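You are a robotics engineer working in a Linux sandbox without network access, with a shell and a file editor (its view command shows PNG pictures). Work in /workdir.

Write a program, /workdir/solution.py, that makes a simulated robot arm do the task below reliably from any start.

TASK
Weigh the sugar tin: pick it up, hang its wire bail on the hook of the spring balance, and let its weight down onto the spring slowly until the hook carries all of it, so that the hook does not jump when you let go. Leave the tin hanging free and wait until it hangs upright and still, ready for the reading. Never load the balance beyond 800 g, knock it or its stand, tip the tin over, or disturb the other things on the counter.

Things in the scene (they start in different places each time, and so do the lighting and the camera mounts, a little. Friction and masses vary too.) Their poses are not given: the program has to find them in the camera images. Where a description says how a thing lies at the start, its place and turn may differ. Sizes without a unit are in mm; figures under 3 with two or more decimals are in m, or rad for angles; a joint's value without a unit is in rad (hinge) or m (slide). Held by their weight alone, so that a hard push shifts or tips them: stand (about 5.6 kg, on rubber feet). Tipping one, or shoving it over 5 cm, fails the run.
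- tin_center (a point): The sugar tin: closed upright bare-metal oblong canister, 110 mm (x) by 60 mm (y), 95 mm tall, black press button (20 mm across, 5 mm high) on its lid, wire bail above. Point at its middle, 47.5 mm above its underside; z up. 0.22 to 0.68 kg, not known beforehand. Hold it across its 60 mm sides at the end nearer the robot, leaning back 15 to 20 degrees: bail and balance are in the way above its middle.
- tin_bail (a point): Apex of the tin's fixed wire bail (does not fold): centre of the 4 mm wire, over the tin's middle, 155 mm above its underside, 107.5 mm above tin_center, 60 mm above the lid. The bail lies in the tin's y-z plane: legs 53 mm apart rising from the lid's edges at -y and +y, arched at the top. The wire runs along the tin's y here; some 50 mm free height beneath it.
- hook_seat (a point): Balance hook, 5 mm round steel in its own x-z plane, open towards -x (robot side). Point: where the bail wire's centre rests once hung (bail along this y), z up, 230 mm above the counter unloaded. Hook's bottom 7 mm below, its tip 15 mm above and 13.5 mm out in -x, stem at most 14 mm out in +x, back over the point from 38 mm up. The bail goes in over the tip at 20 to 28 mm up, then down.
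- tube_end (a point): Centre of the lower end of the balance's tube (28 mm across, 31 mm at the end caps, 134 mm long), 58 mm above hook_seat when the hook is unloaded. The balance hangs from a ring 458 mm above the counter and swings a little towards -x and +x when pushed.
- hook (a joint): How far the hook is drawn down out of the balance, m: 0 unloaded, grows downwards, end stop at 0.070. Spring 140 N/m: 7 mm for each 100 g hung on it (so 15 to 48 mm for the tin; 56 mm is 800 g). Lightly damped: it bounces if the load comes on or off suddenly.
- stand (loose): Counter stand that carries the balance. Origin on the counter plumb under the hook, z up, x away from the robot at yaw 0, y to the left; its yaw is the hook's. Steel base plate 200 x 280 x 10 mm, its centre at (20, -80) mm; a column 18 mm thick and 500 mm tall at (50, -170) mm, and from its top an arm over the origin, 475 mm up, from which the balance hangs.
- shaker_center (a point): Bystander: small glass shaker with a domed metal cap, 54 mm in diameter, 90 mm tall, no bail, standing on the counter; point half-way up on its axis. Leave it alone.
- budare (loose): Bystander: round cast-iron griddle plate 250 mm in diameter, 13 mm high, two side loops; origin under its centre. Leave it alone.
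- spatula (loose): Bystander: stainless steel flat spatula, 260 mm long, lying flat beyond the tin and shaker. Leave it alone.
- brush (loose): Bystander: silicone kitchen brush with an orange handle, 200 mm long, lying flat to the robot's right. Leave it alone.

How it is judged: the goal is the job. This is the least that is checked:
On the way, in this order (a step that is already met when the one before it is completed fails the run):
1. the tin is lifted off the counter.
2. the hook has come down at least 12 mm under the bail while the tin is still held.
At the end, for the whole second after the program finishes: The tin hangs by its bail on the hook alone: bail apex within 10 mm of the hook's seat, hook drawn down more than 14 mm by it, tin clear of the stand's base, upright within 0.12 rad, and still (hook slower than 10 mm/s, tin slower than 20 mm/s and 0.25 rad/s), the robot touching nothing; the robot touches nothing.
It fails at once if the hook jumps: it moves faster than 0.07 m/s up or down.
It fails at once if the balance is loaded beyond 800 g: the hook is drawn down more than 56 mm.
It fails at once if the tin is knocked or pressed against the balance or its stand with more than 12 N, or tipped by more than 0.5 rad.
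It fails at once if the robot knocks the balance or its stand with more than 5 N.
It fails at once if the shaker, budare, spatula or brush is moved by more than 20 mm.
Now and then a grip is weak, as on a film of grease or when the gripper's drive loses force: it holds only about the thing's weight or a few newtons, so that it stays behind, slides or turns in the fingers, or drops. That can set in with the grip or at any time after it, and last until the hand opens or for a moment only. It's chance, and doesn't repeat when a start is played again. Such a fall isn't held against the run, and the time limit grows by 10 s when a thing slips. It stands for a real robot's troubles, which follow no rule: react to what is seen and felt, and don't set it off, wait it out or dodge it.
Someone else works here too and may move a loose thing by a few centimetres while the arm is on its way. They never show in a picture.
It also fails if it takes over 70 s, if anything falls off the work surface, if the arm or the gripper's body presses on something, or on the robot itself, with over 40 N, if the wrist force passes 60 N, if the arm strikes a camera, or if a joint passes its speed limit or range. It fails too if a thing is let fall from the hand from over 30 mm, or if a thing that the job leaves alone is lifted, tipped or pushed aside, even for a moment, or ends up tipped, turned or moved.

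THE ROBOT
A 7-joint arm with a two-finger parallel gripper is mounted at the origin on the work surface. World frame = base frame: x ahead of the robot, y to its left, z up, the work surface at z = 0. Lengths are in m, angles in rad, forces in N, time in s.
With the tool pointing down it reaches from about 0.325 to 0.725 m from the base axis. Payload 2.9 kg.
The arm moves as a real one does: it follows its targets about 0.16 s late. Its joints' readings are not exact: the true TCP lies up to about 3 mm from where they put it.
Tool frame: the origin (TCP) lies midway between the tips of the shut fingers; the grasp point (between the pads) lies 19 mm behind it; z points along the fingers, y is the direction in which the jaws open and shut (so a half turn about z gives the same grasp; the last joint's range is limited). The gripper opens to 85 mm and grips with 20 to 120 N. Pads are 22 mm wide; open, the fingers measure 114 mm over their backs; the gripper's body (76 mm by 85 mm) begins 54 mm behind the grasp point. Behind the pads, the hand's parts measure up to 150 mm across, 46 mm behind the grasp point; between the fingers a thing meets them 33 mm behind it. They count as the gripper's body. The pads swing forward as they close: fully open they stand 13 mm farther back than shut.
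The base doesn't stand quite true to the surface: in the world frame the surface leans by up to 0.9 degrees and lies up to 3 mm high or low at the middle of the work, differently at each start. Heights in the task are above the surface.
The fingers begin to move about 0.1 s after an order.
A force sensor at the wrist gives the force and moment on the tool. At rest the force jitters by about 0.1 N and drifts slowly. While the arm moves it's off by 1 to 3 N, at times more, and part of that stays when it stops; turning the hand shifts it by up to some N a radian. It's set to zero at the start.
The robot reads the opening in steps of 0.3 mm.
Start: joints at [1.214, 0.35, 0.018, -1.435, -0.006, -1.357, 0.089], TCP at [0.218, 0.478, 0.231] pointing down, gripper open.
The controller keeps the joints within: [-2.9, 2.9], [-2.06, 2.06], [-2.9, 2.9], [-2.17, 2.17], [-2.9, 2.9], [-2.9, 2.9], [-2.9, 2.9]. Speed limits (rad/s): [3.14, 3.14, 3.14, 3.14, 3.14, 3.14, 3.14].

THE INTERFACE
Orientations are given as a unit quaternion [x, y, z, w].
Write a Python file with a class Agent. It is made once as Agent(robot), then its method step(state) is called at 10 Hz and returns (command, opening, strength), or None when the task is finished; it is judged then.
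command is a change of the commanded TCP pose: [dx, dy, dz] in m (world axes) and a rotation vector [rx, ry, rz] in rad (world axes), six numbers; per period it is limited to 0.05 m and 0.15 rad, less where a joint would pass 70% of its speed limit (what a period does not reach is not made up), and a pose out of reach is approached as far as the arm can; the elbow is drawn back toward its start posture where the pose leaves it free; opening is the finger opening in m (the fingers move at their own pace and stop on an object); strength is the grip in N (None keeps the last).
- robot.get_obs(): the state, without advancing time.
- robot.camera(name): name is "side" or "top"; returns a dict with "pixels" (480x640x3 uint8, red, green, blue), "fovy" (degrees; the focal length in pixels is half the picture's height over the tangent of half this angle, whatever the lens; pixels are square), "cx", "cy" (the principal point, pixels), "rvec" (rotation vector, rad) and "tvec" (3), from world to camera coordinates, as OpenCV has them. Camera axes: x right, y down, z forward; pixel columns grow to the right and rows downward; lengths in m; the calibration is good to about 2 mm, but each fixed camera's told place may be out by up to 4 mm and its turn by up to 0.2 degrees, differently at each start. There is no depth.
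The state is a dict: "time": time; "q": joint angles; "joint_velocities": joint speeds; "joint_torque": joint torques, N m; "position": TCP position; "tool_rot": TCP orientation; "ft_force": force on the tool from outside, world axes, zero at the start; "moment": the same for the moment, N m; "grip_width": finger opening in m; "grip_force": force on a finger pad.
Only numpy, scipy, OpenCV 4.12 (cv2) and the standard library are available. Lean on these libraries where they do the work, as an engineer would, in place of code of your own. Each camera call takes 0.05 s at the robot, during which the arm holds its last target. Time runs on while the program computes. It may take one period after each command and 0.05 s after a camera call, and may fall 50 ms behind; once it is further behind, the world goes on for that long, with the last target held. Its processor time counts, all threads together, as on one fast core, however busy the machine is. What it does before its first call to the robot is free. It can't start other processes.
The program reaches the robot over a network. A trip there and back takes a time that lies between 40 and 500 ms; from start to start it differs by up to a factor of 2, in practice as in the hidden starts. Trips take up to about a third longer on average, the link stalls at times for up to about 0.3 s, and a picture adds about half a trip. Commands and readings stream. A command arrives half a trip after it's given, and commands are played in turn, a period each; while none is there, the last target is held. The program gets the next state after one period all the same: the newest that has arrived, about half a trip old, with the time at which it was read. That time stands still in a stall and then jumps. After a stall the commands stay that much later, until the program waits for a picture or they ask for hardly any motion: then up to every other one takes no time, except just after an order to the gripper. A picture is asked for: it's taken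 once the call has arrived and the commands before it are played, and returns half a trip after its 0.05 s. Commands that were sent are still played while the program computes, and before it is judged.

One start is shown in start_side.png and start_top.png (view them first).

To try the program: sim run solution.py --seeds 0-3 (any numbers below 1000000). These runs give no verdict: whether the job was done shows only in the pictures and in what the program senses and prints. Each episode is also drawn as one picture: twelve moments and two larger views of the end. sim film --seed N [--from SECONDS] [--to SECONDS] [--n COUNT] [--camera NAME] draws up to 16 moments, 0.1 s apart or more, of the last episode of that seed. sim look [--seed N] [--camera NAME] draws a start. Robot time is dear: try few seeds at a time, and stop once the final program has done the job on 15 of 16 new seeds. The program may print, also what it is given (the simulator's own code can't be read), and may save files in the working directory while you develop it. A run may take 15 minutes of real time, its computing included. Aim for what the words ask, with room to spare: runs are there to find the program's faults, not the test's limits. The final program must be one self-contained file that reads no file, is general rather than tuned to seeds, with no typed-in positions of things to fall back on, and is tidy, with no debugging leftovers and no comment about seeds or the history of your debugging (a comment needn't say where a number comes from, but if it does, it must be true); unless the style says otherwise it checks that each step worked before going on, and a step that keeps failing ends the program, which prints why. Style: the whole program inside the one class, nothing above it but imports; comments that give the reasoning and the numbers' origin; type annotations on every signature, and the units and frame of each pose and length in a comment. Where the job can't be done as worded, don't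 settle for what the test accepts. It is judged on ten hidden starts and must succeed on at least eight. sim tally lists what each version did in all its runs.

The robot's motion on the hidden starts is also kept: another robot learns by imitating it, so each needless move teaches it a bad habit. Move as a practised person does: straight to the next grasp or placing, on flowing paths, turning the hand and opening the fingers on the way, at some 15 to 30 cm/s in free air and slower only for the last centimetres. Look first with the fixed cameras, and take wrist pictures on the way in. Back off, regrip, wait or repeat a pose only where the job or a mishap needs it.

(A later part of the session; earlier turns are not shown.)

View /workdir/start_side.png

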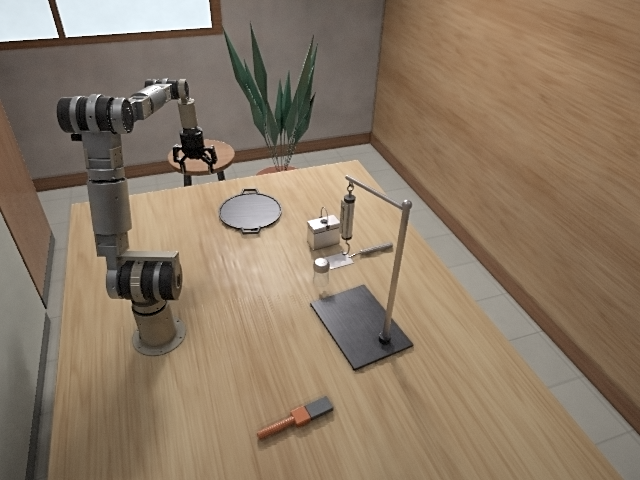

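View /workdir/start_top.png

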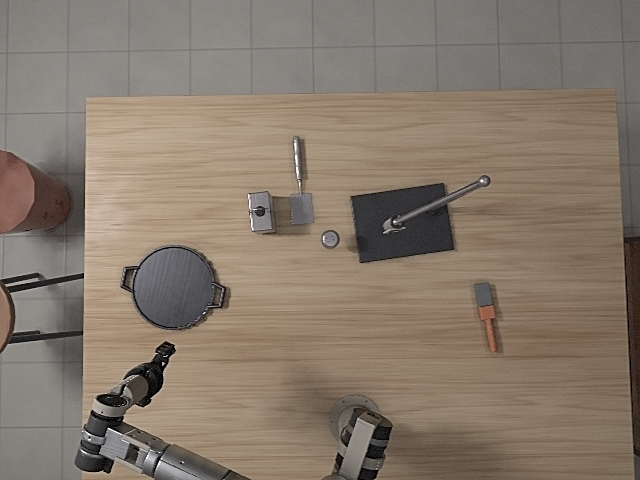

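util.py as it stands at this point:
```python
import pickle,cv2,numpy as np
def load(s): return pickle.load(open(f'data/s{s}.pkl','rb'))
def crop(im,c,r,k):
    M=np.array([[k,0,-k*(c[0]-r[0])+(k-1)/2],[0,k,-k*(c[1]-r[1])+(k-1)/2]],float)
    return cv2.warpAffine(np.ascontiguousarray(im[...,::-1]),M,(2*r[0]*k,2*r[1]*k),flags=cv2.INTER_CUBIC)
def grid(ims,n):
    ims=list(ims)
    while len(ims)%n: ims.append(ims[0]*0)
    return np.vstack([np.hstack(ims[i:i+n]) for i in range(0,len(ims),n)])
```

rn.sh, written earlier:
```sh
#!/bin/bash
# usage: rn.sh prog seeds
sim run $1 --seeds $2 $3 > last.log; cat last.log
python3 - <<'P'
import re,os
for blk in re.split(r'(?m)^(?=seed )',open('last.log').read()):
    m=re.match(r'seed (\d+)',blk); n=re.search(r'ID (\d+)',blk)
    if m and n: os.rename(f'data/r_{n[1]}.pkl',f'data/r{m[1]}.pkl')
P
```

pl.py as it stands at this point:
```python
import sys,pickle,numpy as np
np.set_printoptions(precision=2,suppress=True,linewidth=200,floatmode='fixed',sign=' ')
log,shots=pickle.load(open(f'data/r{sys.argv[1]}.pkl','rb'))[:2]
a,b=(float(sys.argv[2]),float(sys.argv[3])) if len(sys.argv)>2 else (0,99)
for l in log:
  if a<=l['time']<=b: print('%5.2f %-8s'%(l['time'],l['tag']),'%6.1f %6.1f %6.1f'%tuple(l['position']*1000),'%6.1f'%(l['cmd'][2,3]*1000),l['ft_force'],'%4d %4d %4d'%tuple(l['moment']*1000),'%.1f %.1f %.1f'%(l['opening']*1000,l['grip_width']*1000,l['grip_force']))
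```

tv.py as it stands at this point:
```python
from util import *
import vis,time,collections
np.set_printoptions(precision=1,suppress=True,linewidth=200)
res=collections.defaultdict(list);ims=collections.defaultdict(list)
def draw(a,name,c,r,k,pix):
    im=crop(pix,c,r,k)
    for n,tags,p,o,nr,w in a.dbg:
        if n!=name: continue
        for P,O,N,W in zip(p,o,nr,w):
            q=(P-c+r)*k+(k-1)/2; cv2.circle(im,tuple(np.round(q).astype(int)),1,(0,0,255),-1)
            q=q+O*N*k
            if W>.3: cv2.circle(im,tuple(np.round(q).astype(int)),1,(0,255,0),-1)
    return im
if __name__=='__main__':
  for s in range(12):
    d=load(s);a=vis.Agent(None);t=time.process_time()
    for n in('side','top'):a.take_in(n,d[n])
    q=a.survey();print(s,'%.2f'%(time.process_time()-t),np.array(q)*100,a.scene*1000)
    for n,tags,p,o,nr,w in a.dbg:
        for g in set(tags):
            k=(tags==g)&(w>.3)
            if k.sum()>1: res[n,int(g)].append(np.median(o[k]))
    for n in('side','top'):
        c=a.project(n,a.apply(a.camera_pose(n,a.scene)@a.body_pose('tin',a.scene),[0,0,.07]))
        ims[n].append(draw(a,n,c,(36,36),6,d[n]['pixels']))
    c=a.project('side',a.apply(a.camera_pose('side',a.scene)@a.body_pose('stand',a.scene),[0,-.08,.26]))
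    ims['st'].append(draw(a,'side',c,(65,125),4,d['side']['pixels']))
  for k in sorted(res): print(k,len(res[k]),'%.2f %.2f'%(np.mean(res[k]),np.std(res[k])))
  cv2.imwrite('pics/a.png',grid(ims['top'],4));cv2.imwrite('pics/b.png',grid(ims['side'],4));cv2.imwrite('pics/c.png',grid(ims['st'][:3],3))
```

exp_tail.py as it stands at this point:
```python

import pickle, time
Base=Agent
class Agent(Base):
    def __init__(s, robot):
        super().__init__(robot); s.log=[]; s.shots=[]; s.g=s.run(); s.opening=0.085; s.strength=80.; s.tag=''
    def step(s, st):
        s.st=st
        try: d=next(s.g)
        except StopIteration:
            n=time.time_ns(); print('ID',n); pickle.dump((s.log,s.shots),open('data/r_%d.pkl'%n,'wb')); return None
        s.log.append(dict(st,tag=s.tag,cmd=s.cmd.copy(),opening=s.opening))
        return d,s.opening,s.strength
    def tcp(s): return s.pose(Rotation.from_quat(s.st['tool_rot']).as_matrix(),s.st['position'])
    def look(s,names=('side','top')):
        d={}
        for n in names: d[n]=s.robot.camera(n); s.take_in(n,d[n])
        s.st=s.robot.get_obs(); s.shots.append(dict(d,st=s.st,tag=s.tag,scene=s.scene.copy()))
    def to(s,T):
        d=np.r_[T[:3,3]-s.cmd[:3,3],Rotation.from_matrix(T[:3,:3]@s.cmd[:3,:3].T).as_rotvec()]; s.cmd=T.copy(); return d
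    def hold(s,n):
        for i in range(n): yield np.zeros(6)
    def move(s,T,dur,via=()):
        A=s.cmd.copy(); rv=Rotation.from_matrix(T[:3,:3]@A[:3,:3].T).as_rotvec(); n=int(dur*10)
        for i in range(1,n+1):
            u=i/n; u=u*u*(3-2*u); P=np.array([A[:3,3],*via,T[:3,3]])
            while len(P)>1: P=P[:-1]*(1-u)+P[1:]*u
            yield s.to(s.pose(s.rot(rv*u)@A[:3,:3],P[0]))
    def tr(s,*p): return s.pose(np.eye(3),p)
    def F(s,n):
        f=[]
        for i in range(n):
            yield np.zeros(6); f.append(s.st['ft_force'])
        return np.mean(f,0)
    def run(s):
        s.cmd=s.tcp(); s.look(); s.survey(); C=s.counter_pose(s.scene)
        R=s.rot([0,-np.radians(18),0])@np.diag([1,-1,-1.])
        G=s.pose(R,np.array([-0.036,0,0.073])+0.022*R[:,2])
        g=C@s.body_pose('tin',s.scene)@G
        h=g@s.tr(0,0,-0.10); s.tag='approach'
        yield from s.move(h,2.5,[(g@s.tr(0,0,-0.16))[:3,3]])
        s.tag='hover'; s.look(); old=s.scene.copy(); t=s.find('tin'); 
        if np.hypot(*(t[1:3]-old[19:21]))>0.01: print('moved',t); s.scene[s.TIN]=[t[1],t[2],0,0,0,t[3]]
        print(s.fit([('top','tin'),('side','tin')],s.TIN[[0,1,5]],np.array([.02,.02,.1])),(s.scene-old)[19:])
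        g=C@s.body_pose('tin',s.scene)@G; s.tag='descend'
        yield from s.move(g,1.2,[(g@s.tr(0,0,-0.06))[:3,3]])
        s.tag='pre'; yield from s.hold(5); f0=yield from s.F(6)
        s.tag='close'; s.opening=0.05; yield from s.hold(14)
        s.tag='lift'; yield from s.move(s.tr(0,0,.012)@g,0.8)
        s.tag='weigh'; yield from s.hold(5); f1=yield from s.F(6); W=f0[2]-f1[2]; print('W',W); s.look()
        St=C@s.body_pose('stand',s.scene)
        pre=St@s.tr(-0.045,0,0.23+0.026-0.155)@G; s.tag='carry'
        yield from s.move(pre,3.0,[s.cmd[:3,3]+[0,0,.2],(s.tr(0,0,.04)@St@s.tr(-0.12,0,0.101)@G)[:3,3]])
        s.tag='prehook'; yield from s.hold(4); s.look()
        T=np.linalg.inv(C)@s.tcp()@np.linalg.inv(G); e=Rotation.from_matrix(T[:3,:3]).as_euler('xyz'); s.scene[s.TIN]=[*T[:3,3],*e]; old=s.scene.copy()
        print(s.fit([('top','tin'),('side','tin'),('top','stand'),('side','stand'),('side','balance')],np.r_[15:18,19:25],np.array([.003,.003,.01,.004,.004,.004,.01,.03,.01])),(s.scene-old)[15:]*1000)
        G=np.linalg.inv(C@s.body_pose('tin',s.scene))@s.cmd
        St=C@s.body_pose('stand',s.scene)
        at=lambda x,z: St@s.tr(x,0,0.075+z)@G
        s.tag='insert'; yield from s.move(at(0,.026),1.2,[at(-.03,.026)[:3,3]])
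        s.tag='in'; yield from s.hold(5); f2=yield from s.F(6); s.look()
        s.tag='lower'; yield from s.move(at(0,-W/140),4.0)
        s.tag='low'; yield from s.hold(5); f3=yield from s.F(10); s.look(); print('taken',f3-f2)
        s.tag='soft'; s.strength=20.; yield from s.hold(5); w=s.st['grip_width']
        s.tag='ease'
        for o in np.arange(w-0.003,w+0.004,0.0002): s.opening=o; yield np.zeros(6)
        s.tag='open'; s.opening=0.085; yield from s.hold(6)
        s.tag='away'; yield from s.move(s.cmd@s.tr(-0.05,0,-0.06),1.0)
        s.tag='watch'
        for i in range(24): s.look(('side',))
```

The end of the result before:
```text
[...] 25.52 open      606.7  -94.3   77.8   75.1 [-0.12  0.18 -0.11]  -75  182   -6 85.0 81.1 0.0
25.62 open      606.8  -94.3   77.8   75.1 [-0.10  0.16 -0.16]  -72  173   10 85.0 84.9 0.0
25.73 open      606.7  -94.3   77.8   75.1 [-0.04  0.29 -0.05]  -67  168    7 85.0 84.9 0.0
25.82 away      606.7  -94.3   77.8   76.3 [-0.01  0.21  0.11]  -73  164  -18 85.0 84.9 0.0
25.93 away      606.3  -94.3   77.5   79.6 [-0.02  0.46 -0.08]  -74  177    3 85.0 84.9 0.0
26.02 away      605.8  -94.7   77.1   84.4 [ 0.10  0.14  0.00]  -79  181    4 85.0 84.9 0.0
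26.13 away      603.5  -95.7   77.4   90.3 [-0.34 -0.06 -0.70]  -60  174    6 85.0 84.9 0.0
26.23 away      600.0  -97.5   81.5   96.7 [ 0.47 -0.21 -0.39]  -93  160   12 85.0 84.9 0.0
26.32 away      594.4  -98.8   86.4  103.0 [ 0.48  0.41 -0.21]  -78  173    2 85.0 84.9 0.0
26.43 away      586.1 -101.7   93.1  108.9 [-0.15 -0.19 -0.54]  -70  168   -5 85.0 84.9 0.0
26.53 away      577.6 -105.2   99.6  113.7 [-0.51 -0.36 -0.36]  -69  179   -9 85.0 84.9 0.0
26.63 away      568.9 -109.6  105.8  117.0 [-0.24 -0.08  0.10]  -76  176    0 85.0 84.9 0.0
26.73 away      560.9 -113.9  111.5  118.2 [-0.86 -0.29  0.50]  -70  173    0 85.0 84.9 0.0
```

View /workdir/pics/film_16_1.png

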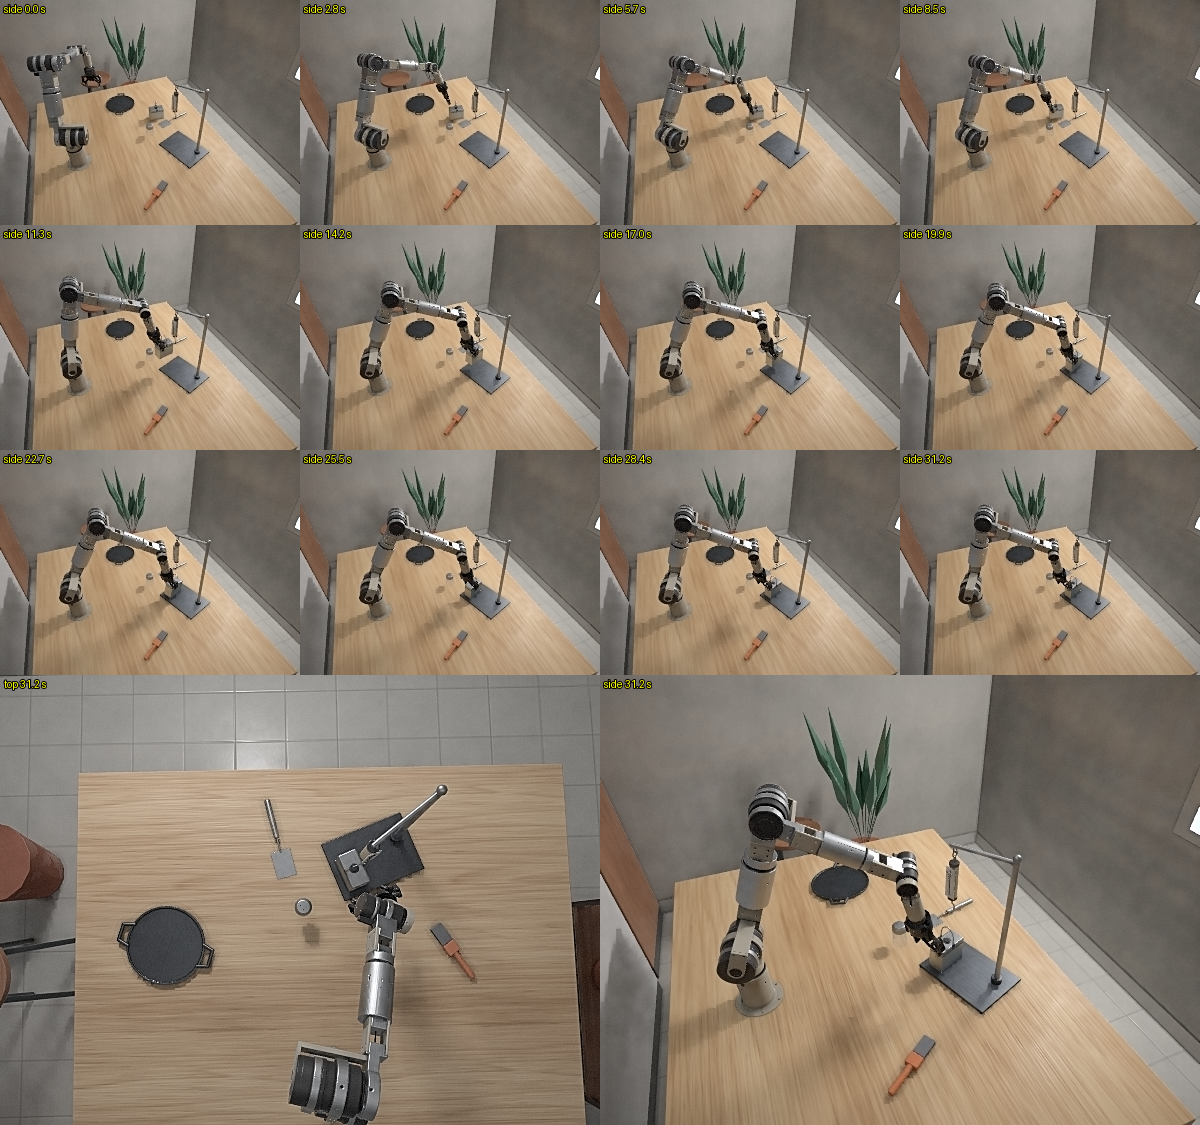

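```bash
cd /workdir; cat > sh.py <<'E'
from util import *
import sys
ims=[]
log,shots=pickle.load(open(f'data/r{sys.argv[1]}.pkl','rb'))[:2]
def pr(c,p): 
    q=cv2.Rodrigues(c['rvec'])[0]@p+c['tvec']; return q[:2]/q[2]*240/np.tan(np.radians(c['fovy'])/2)+[c['cx'],c['cy']]
nw=0
for s in shots[1:]:
    if s['tag']=='watch':
        nw+=1
        if nw>1: continue
    for n in('side','top'):
        if n in s:
            im=crop(s[n]['pixels'],pr(s[n],s['st']['position']+[0.02,0,0.06]),(55,60),4); cv2.putText(im,'%s %.1f'%(s['tag'],s['st']['time']),(5,20),0,.7,(0,255,255),2); ims.append(im)
cv2.imwrite('pics/a.png',grid(ims,4))
E
python3 sh.py 1
```

View /workdir/pics/a.png

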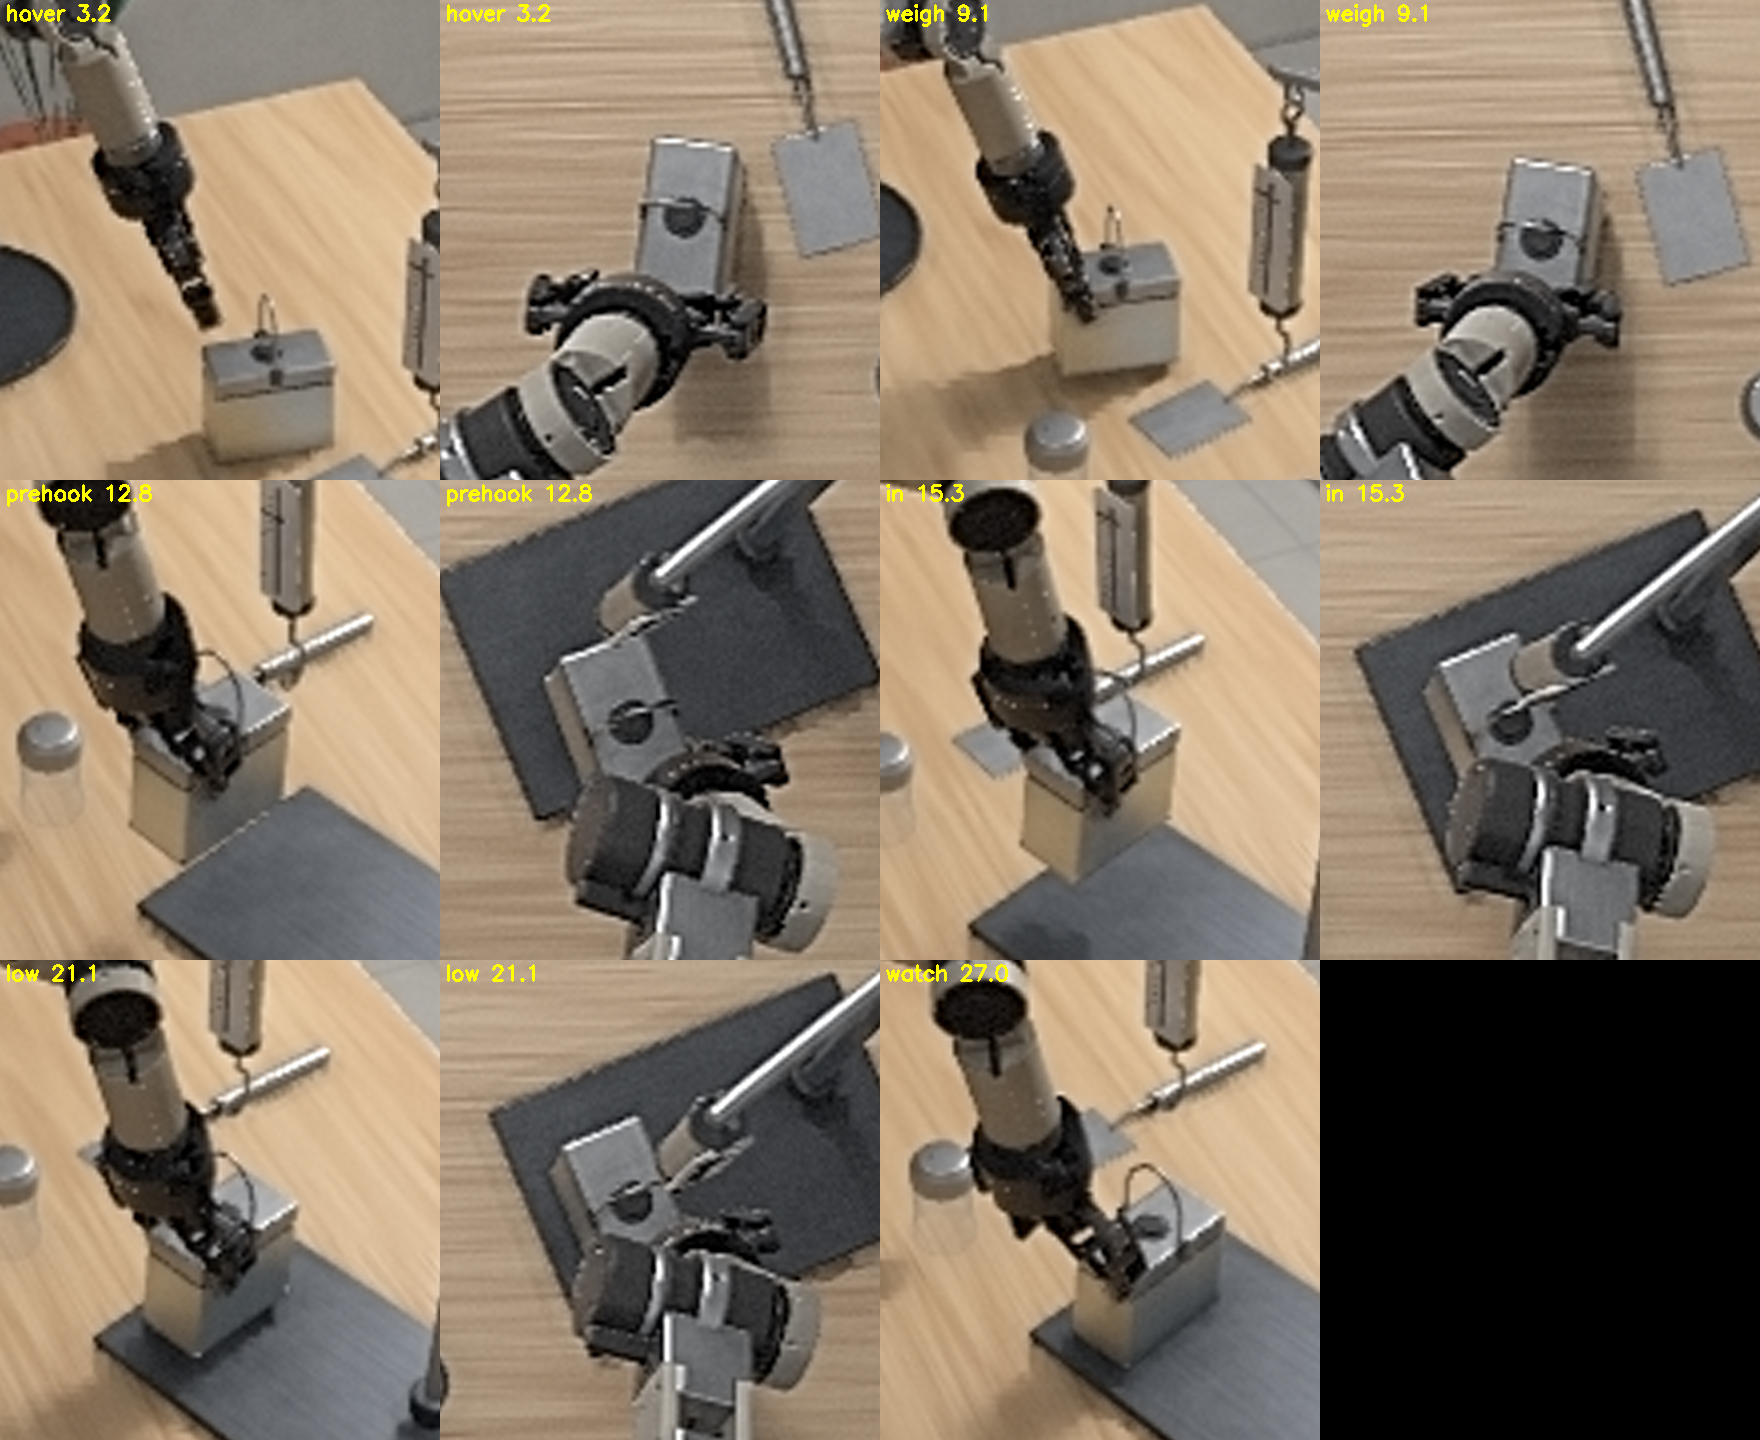

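```bash
cd /workdir; python3 - <<'E'
t=open('exp_tail.py').read()
t=t.replace("[s.cmd[:3,3]+[0,0,.2],(s.tr(0,0,.04)@St@s.tr(-0.12,0,0.101)@G)[:3,3]]","[s.cmd[:3,3]+[0,0,.1]]*3+[(St@s.tr(-0.11,0,0.105)@G)[:3,3]]*2").replace("@G; s.tag='carry'","@G; s.tag='carry'").replace("pre,3.0","pre,3.5")
t=t.replace("s.tag='soft'; s.strength=20.; yield from s.hold(5); w=s.st['grip_width']","w=s.st['grip_width']")
t=t.replace("np.arange(w-0.003,w+0.004,0.0002)","np.r_[np.arange(w,w+0.0010,0.0002),np.arange(w+0.001,w+0.0016,0.00003),np.arange(w+0.0016,w+0.005,0.0003)]")
t=t.replace("range(24)","range(40)")
open('exp_tail.py','w').write(t)
E
cat vis.py exp_tail.py > exp.py; ./rn.sh exp.py 1-3; python3 pl.py 1 14 27 | cut -c1-110; python3 sh.py 1
```

View /workdir/pics/a.png

```text
seed 1: ran (33.4 s, 0.37 s of it while the program computed)
  peaks (forces smoothed over 0.04 s; joint_speed as a share of its limit): {'wrist_N': 9.78, 'joint_speed': 0.35}
  printed:
    0.7078538537025452 [-0.00014157 -0.00015612  0.          0.          0.         -0.00224048]
    W 5.517577221194607
    0.6696725487709045 [ 0.08925309  0.11062919 -0.64619628  0.         -3.42139087  1.54663818
     -2.71875148 -0.66679969 10.48013417 -1.3003974 ]
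    taken [ 0.7028763  -2.05232746  5.75904924]
    ID 1799214446093364755
seed 2: ran (33.23 s, 0.29 s of it while the program computed)
  peaks (forces smoothed over 0.04 s; joint_speed as a share of its limit): {'wrist_N': 9.62, 'joint_speed': 0.45}; upsets: ['tin was moved 19 mm at 2.3 s']
  printed:
    moved (1.1175347566604614, np.float64(0.44400000000000023), np.float64(0.34400000000000086), np.float64(0.0))
    0.726862370967865 [ 0.01657694 -0.00867429  0.          0.          0.         -0.00728871]
    W 6.3677627269103745
    0.7403404712677002 [ 0.30653762 -0.04996958 -0.91906764  0.         -0.0370793   2.68155924
     -2.64194139 -1.47563221  7.18526854  1.89385929]
    taken [ 0.0193878  -0.91853307  5.91176923]
    ID 1799214446971984963
seed 3: ran (34.3 s, 0.38 s of it while the program computed)
  peaks (forces smoothed over 0.04 s; joint_speed as a share of its limit): {'wrist_N': 6.08, 'joint_speed': 0.39}; upsets: ['tin was moved 25 mm at 1.7 s']
  printed:
    moved (0.6864637136459351, np.float64(0.5680000000000003), np.float64(0.19600000000000073), np.float64(-0.5235987755982988))
    0.7597044706344604 [-0.02368729  0.00622376  0.          0.          0.         -0.01292504]
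    W 4.971446200518568
    0.6996210813522339 [  0.24820349   0.12507754  -1.35058118   0.          -0.70719301
      -0.05410159  -5.86943913   0.81035289 -10.26064287   3.80842054]
    taken [-0.37223407  0.96098661  4.90679844]
    ID 1799214446113212359
seed 1 drawn, picture: /workdir/pics/film_19_1.png
seed 2 drawn, picture: /workdir/pics/film_19_2.png
seed 3 drawn, picture: /workdir/pics/film_19_3.png
3 run
14.07 insert    577.8 -103.7  154.5  151.4 [-0.56 -0.28 -5.24] -239  635   11 50.0 59.1 90.3
14.16 insert    582.6 -101.5  154.3  151.3 [-0.16  0.34 -4.93] -240  636   -6 50.0 59.1 90.3
14.26 insert    587.8  -99.2  154.2  151.3 [-0.50 -0.28 -4.91] -232  635   10 50.0 59.1 90.3
14.36 insert    592.8  -97.0  154.1  151.3 [-0.64  0.05 -5.33] -224  620    8 50.0 59.1 90.3
14.46 in        596.9  -95.2  154.0  151.3 [-0.41  0.65 -5.84] -227  619    4 50.0 59.1 90.3
14.57 in        599.9  -93.9  154.0  151.3 [-0.34  0.35 -5.67] -215  615   -2 50.0 59.1 90.3
14.66 in        601.2  -93.4  154.0  151.3 [-0.12  0.27 -5.51] -240  612   -3 50.0 59.1 90.3
14.76 in        601.7  -93.1  154.0  151.3 [-0.14  0.29 -5.51] -237  625  -11 50.0 59.1 90.3
14.86 in        601.9  -92.6  154.0  151.3 [-0.22  0.19 -5.35] -242  635    8 50.0 59.1 90.3
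14.96 in        602.0  -92.2  154.0  151.3 [-0.41  0.15 -5.55] -242  643    6 50.0 59.1 90.3
15.06 in        602.2  -91.9  154.0  151.3 [-0.21  0.27 -5.53] -219  636    8 50.0 59.1 90.3
15.17 in        602.2  -92.2  154.0  151.3 [-0.50  0.01 -5.47] -222  640    2 50.0 59.1 90.3
15.26 in        602.1  -92.7  154.0  151.3 [-0.29  0.13 -5.69] -249  644    8 50.0 59.1 90.3
15.37 in        602.2  -93.0  154.0  151.3 [-0.25 -0.09 -5.47] -239  628    3 50.0 59.1 90.3
15.46 in        602.2  -93.2  154.0  151.3 [-0.29 -0.01 -5.50] -243  635    8 50.0 59.1 90.3
15.53 lower     602.2  -93.3  153.9  151.2 [-0.30  0.07 -5.65] -252  649    7 50.0 59.1 90.3
15.93 lower     602.3  -93.4  153.9  150.8 [-0.43  0.04 -5.61] -234  649    0 50.0 59.1 90.3
16.03 lower     602.3  -93.3  153.9  150.2 [-0.58 -0.03 -5.66] -248  633  -13 50.0 59.1 90.3
16.13 lower     602.3  -93.4  153.9  149.5 [-0.50  0.03 -5.63] -245  650    1 50.0 59.1 90.3
16.23 lower     602.4  -93.3  153.9  148.5 [-0.45  0.00 -5.58] -231  641   10 50.0 59.1 90.3
16.33 lower     603.0  -93.5  154.0  147.3 [-0.01  0.00 -5.04] -238  592   -1 50.0 59.1 90.3
16.43 lower     602.4  -93.4  153.0  146.0 [-0.56  0.01 -5.48] -233  681    3 50.0 59.1 90.3
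16.53 lower     602.3  -93.4  152.2  144.5 [-0.47  0.15 -5.53] -226  645   -6 50.0 59.1 90.3
16.64 lower     602.2  -93.4  151.5  142.8 [-0.24  0.09 -5.34] -235  641    1 50.0 59.1 90.3
16.73 lower     602.3  -93.4  150.6  141.1 [-0.28  0.19 -4.99] -244  596  -13 50.0 59.1 90.3
16.83 lower     602.0  -93.4  148.5  139.2 [-0.38  0.18 -5.78] -241  640   10 50.0 59.1 90.3
16.93 lower     601.9  -93.4  146.4  137.2 [-0.20  0.10 -5.27] -235  636   14 50.0 59.1 90.3
17.04 lower     601.8  -93.5  144.1  135.0 [-0.40 -0.10 -5.38] -235  641    0 50.0 59.1 90.3
17.13 lower     601.8  -93.6  142.2  132.9 [-0.50  0.30 -5.33] -234  632    4 50.0 59.1 90.3
17.23 lower     601.7  -93.7  140.3  130.6 [-0.36  0.39 -5.76] -239  642    6 50.0 59.1 90.3
17.33 lower     601.7  -93.8  138.0  128.3 [-0.41 -0.11 -5.87] -237  643    7 50.0 59.1 90.3
17.43 lower     601.7  -93.9  135.8  125.9 [-0.34  0.02 -5.49] -226  644   10 50.0 59.1 90.3
17.53 lower     601.6  -94.0  133.5  123.5 [-0.05  0.21 -5.50] -239  635   13 50.0 59.1 90.3
17.63 lower     601.6  -93.8  131.2  121.0 [-0.43  0.11 -5.52] -224  636    2 50.0 59.1 90.3
17.73 lower     601.6  -93.7  128.9  118.6 [-0.15  0.43 -5.21] -243  624   12 50.0 59.1 90.3
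17.82 lower     601.7  -93.6  126.8  116.1 [-0.18  0.36 -4.83] -226  579   -8 50.0 59.1 90.2
17.94 lower     601.7  -93.6  124.0  113.7 [-0.05  0.17 -4.46] -238  564    9 50.0 59.1 90.2
18.03 lower     601.7  -93.5  121.8  111.3 [-0.31  0.16 -4.22] -209  538   -8 50.0 59.1 90.2
18.13 lower     601.7  -93.5  119.4  108.9 [-0.13 -0.02 -3.82] -202  515  -18 50.0 59.1 90.2
18.23 lower     601.7  -93.6  117.0  106.6 [-0.24 -0.42 -3.28] -222  480  -21 50.0 59.1 90.1
18.33 lower     601.7  -93.6  114.6  104.3 [ 0.18 -0.44 -3.22] -208  430  -37 50.0 59.1 90.1
18.43 lower     601.6  -93.6  112.4  102.1 [-0.25 -0.33 -2.75] -207  422  -38 50.0 59.1 90.1
18.53 lower     601.6  -93.6  109.9  100.0 [-0.33 -0.45 -2.18] -196  387  -34 50.0 59.1 90.1
18.63 lower     601.6  -93.6  107.6   98.0 [ 0.07 -0.48 -2.35] -187  356  -54 50.0 59.1 90.1
18.73 lower     601.5  -93.6  105.4   96.1 [ 0.03 -1.02 -1.95] -191  328  -58 50.0 59.1 90.2
18.84 lower     601.5  -93.5  103.2   94.3 [ 0.05 -0.54 -1.60] -186  299  -74 50.0 59.1 90.2
18.93 lower     601.5  -93.5  101.3   92.7 [ 0.16 -1.03 -1.15] -187  264  -65 50.0 59.1 90.3
19.03 lower     601.4  -93.5   99.4   91.2 [-0.06 -0.99 -1.04] -176  250  -77 50.0 59.1 90.3
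19.13 lower     601.4  -93.5   97.6   89.9 [ 0.11 -1.19 -0.99] -169  228  -88 50.0 59.1 90.4
19.23 lower     601.3  -93.6   96.1   88.7 [ 0.28 -1.04 -0.61] -173  204  -84 50.0 59.1 90.4
19.34 lower     601.3  -93.5   94.3   87.7 [ 0.28 -0.90 -0.64] -173  198  -76 50.0 59.1 90.5
19.43 lower     601.3  -93.6   93.0   86.9 [ 0.37 -1.05 -0.37] -173  158  -99 50.0 59.1 90.5
19.54 lower     601.2  -93.5   91.8   86.4 [ 0.23 -1.47 -0.26] -188  166 -114 50.0 59.1 90.5
19.63 lower     601.2  -93.6   90.8   86.0 [ 0.18 -1.24 -0.08] -184  134 -102 50.0 59.1 90.5
19.73 lower     601.2  -93.5   90.1   85.9 [ 0.06 -1.31  0.07] -169  129 -120 50.0 59.1 90.6
19.84 low       601.1  -93.5   89.4   85.9 [ 0.19 -1.49  0.12] -179  120 -118 50.0 59.1 90.6
19.93 low       601.1  -93.6   89.0   85.9 [ 0.16 -1.48  0.17] -192  112 -131 50.0 59.1 90.6
20.03 low       601.1  -93.5   88.8   85.9 [ 0.18 -1.51  0.22] -185  128 -122 50.0 59.1 90.6
20.13 low       601.1  -93.5   88.7   85.9 [ 0.18 -1.58  0.23] -180   99 -133 50.0 59.1 90.6
20.23 low       601.1  -93.5   88.7   85.9 [ 0.29 -1.48  0.13] -176  108 -131 50.0 59.1 90.6
20.34 low       601.0  -93.5   88.7   85.9 [ 0.30 -1.59  0.18] -200  100 -136 50.0 59.1 90.7
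20.43 low       601.0  -93.5   88.6   85.9 [ 0.28 -1.68  0.08] -205  105 -148 50.0 59.1 90.7
20.53 low       601.0  -93.5   88.6   85.9 [ 0.31 -1.81  0.13] -215   92 -150 50.0 59.1 90.7
20.63 low       601.1  -93.4   88.7   85.9 [ 0.40 -1.86  0.20] -210  103 -151 50.0 59.1 90.7
20.73 low       601.0  -93.5   88.7   85.9 [ 0.38 -1.95  0.28] -211  119 -162 50.0 59.1 90.7
20.83 low       601.0  -93.4   88.6   85.9 [ 0.37 -2.10  0.22] -226  108 -178 50.0 59.1 90.7
20.93 low       601.0  -93.4   88.6   85.9 [ 0.44 -2.06  0.18] -237  112 -165 50.0 59.1 90.7
21.03 low       601.0  -93.4   88.6   85.9 [ 0.34 -2.03  0.17] -238  100 -185 50.0 59.1 90.7
21.13 low       601.0  -93.4   88.6   85.9 [ 0.43 -2.07  0.25] -244   82 -187 50.0 59.1 90.7
21.24 low       601.0  -93.4   88.6   85.9 [ 0.57 -2.19  0.29] -245   95 -193 50.0 59.1 90.7
21.33 ease      601.0  -93.4   88.6   85.9 [ 0.46 -2.14  0.27] -230   87 -195 59.1 59.1 90.7
21.68 ease      601.0  -93.4   88.6   85.9 [ 0.55 -2.14  0.35] -238   93 -196 59.3 59.1 90.7
21.78 ease      601.0  -93.4   88.6   85.9 [ 0.49 -2.15  0.20] -252   92 -184 59.5 59.1 90.7
21.88 ease      601.0  -93.3   88.6   85.9 [ 0.49 -2.09  0.29] -240  104 -186 59.7 59.4 62.4
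21.98 ease      601.0  -93.3   88.6   85.9 [ 0.39 -2.09  0.26] -257  102 -186 59.9 59.7 50.2
22.08 ease      601.0  -93.4   88.6   85.9 [ 0.41 -2.09  0.22] -257   94 -183 60.1 59.7 38.9
22.18 ease      601.0  -93.3   88.6   85.9 [ 0.41 -2.05  0.28] -265  109 -187 60.1 60.0 28.3
22.28 ease      601.0  -93.3   88.6   85.9 [ 0.43 -2.17  0.21] -237  102 -191 60.1 60.3 18.7
22.38 ease      601.0  -93.3   88.5   85.9 [ 0.44 -2.30  0.23] -253  105 -199 60.2 60.3 18.3
22.48 ease      601.0  -93.3   88.6   85.9 [ 0.63 -2.15  0.21] -253   94 -185 60.2 60.3 17.0
22.58 ease      601.0  -93.3   88.6   85.9 [ 0.50 -2.21  0.25] -248   80 -194 60.2 60.3 15.7
22.68 ease      601.0  -93.3   88.5   85.9 [ 0.40 -1.96  0.31] -240  109 -166 60.3 60.3 14.4
22.79 ease      601.0  -93.3   88.5   85.9 [ 0.49 -1.85  0.27] -228  122 -166 60.3 60.3 13.1
22.88 ease      601.0  -93.3   88.6   85.9 [ 0.37 -1.67  0.29] -214  100 -163 60.3 60.3 12.0
22.99 ease      601.0  -93.3   88.6   85.9 [ 0.43 -1.75  0.28] -210   95 -162 60.3 60.3 10.8
23.08 ease      601.0  -93.3   88.5   85.9 [ 0.43 -1.65  0.26] -219   89 -168 60.4 60.3 9.7
23.18 ease      601.0  -93.2   88.5   85.9 [ 0.32 -1.73  0.26] -204  118 -146 60.4 60.3 8.6
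23.28 ease      601.0  -93.3   88.5   85.9 [ 0.26 -1.54  0.33] -227  118 -160 60.4 60.3 7.5
23.38 ease      601.0  -93.3   88.5   85.9 [ 0.41 -1.60  0.38] -206  110 -148 60.5 60.3 6.5
23.48 ease      601.0  -93.3   88.5   85.9 [ 0.26 -1.44  0.42] -200  115 -129 60.5 60.6 5.5
23.58 ease      601.0  -93.3   88.5   85.9 [ 0.22 -1.34  0.29] -195  113 -159 60.5 60.6 4.7
23.68 ease      601.0  -93.3   88.6   85.9 [ 0.30 -1.33  0.26] -178  108 -140 60.6 60.6 3.8
23.78 ease      601.0  -93.3   88.5   85.9 [ 0.33 -1.31  0.26] -212  117 -120 60.6 60.6 3.0
23.88 ease      601.0  -93.2   88.5   85.9 [ 0.39 -1.36  0.34] -203  123 -119 60.6 60.6 2.4
23.98 ease      601.1  -93.0   88.5   85.9 [ 0.32 -1.15  0.26] -201  125 -130 60.6 60.6 1.9
24.08 ease      601.1  -92.9   88.5   85.9 [ 0.33 -1.36  0.25] -214  112 -120 60.7 60.6 1.9
24.18 ease      601.1  -92.8   88.5   85.9 [ 0.56 -1.33  0.54] -211   81 -129 60.7 60.6 1.7
24.28 ease      600.7  -92.8   88.2   85.9 [ 0.09 -1.48  0.31] -216  156 -139 61.0 60.6 1.9
24.38 ease      600.7  -92.8   88.2   85.9 [ 0.13 -1.19  0.13] -183  120 -119 61.3 60.6 1.6
24.48 ease      600.7  -92.6   88.1   85.9 [-0.33 -0.34  0.23] -138  188  -49 61.6 60.9 0.4
24.58 ease      600.7  -92.6   88.1   85.9 [-0.27 -0.13 -0.05] -117  166   -8 61.9 61.2 0.2
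24.68 ease      600.7  -92.5   88.1   85.9 [-0.19  0.22 -0.10]  -75  190   15 62.2 61.5 0.0
24.79 ease      600.7  -92.5   88.1   85.9 [-0.07  0.10 -0.22] -104  187   -4 62.5 61.8 0.1
24.88 ease      600.7  -92.5   88.1   85.9 [-0.17 -0.06 -0.05]  -73  181    0 62.8 62.1 0.0
24.98 ease      600.7  -92.5   88.1   85.9 [-0.19  0.06 -0.18]  -63  196   14 63.1 62.4 0.0
25.08 ease      600.7  -92.5   88.1   85.9 [ 0.02  0.10  0.05]  -72  197   -5 63.4 62.7 0.0
25.18 ease      600.7  -92.5   88.1   85.9 [-0.08  0.18  0.02]  -74  175    0 63.7 63.0 0.0
25.28 ease      600.7  -92.7   88.2   85.9 [ 0.09  0.13  0.08]  -75  180   -3 64.0 63.3 0.0
25.39 open      600.6  -92.8   88.1   85.9 [-0.14  0.10  0.06]  -85  162   -4 85.0 63.6 0.0
25.48 open      600.6  -92.9   88.1   85.9 [-0.15  0.00 -0.07]  -63  200    2 85.0 63.9 0.0
25.59 open      600.5  -93.2   88.1   85.9 [-0.14  0.21  0.05]  -73  185    4 85.0 69.8 0.0
25.68 open      600.5  -93.5   88.1   85.9 [-0.07  0.05 -0.01]  -74  204    9 85.0 82.0 0.0
25.79 open      600.5  -93.5   88.1   85.9 [-0.02  0.10 -0.14]  -66  185   -6 85.0 84.9 0.0
25.89 open      600.5  -93.5   88.2   85.9 [-0.02  0.20 -0.06]  -72  187   -4 85.0 84.9 0.0
25.99 away      600.5  -93.5   88.1   87.1 [-0.04  0.12  0.04]  -79  186    1 85.0 84.9 0.0
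26.08 away      600.5  -93.4   88.1   90.3 [ 0.02  0.10  0.00]  -57  180   -3 85.0 84.9 0.0
26.19 away      600.5  -93.5   88.1   95.0 [-0.04  0.23 -0.09]  -57  201    3 85.0 84.9 0.0
26.29 away      598.3  -94.4   88.4  100.7 [ 0.24  0.09 -0.62]  -72  184    0 85.0 84.9 0.0
26.38 away      594.7  -96.3   91.8  107.0 [-0.15 -0.08 -0.32]  -78  160  -14 85.0 84.9 0.0
26.48 away      588.2  -98.2   97.0  113.2 [-0.10  0.46 -0.67]  -63  172   12 85.0 84.9 0.0
26.58 away      580.3 -101.0  103.0  119.0 [-0.08  0.46 -0.49]  -65  175    8 85.0 84.9 0.0
26.68 away      571.6 -104.7  109.4  123.7 [-0.28  0.14  0.11]  -74  170   10 85.0 84.9 0.0
26.78 away      562.8 -108.7  115.6  126.9 [-0.39  0.04  0.19]  -80  182   -4 85.0 84.9 0.0
26.80 away      561.4 -109.3  116.5  128.1 [-0.71 -0.29  0.37]  -78  180    0 85.0 84.9 0.0
```

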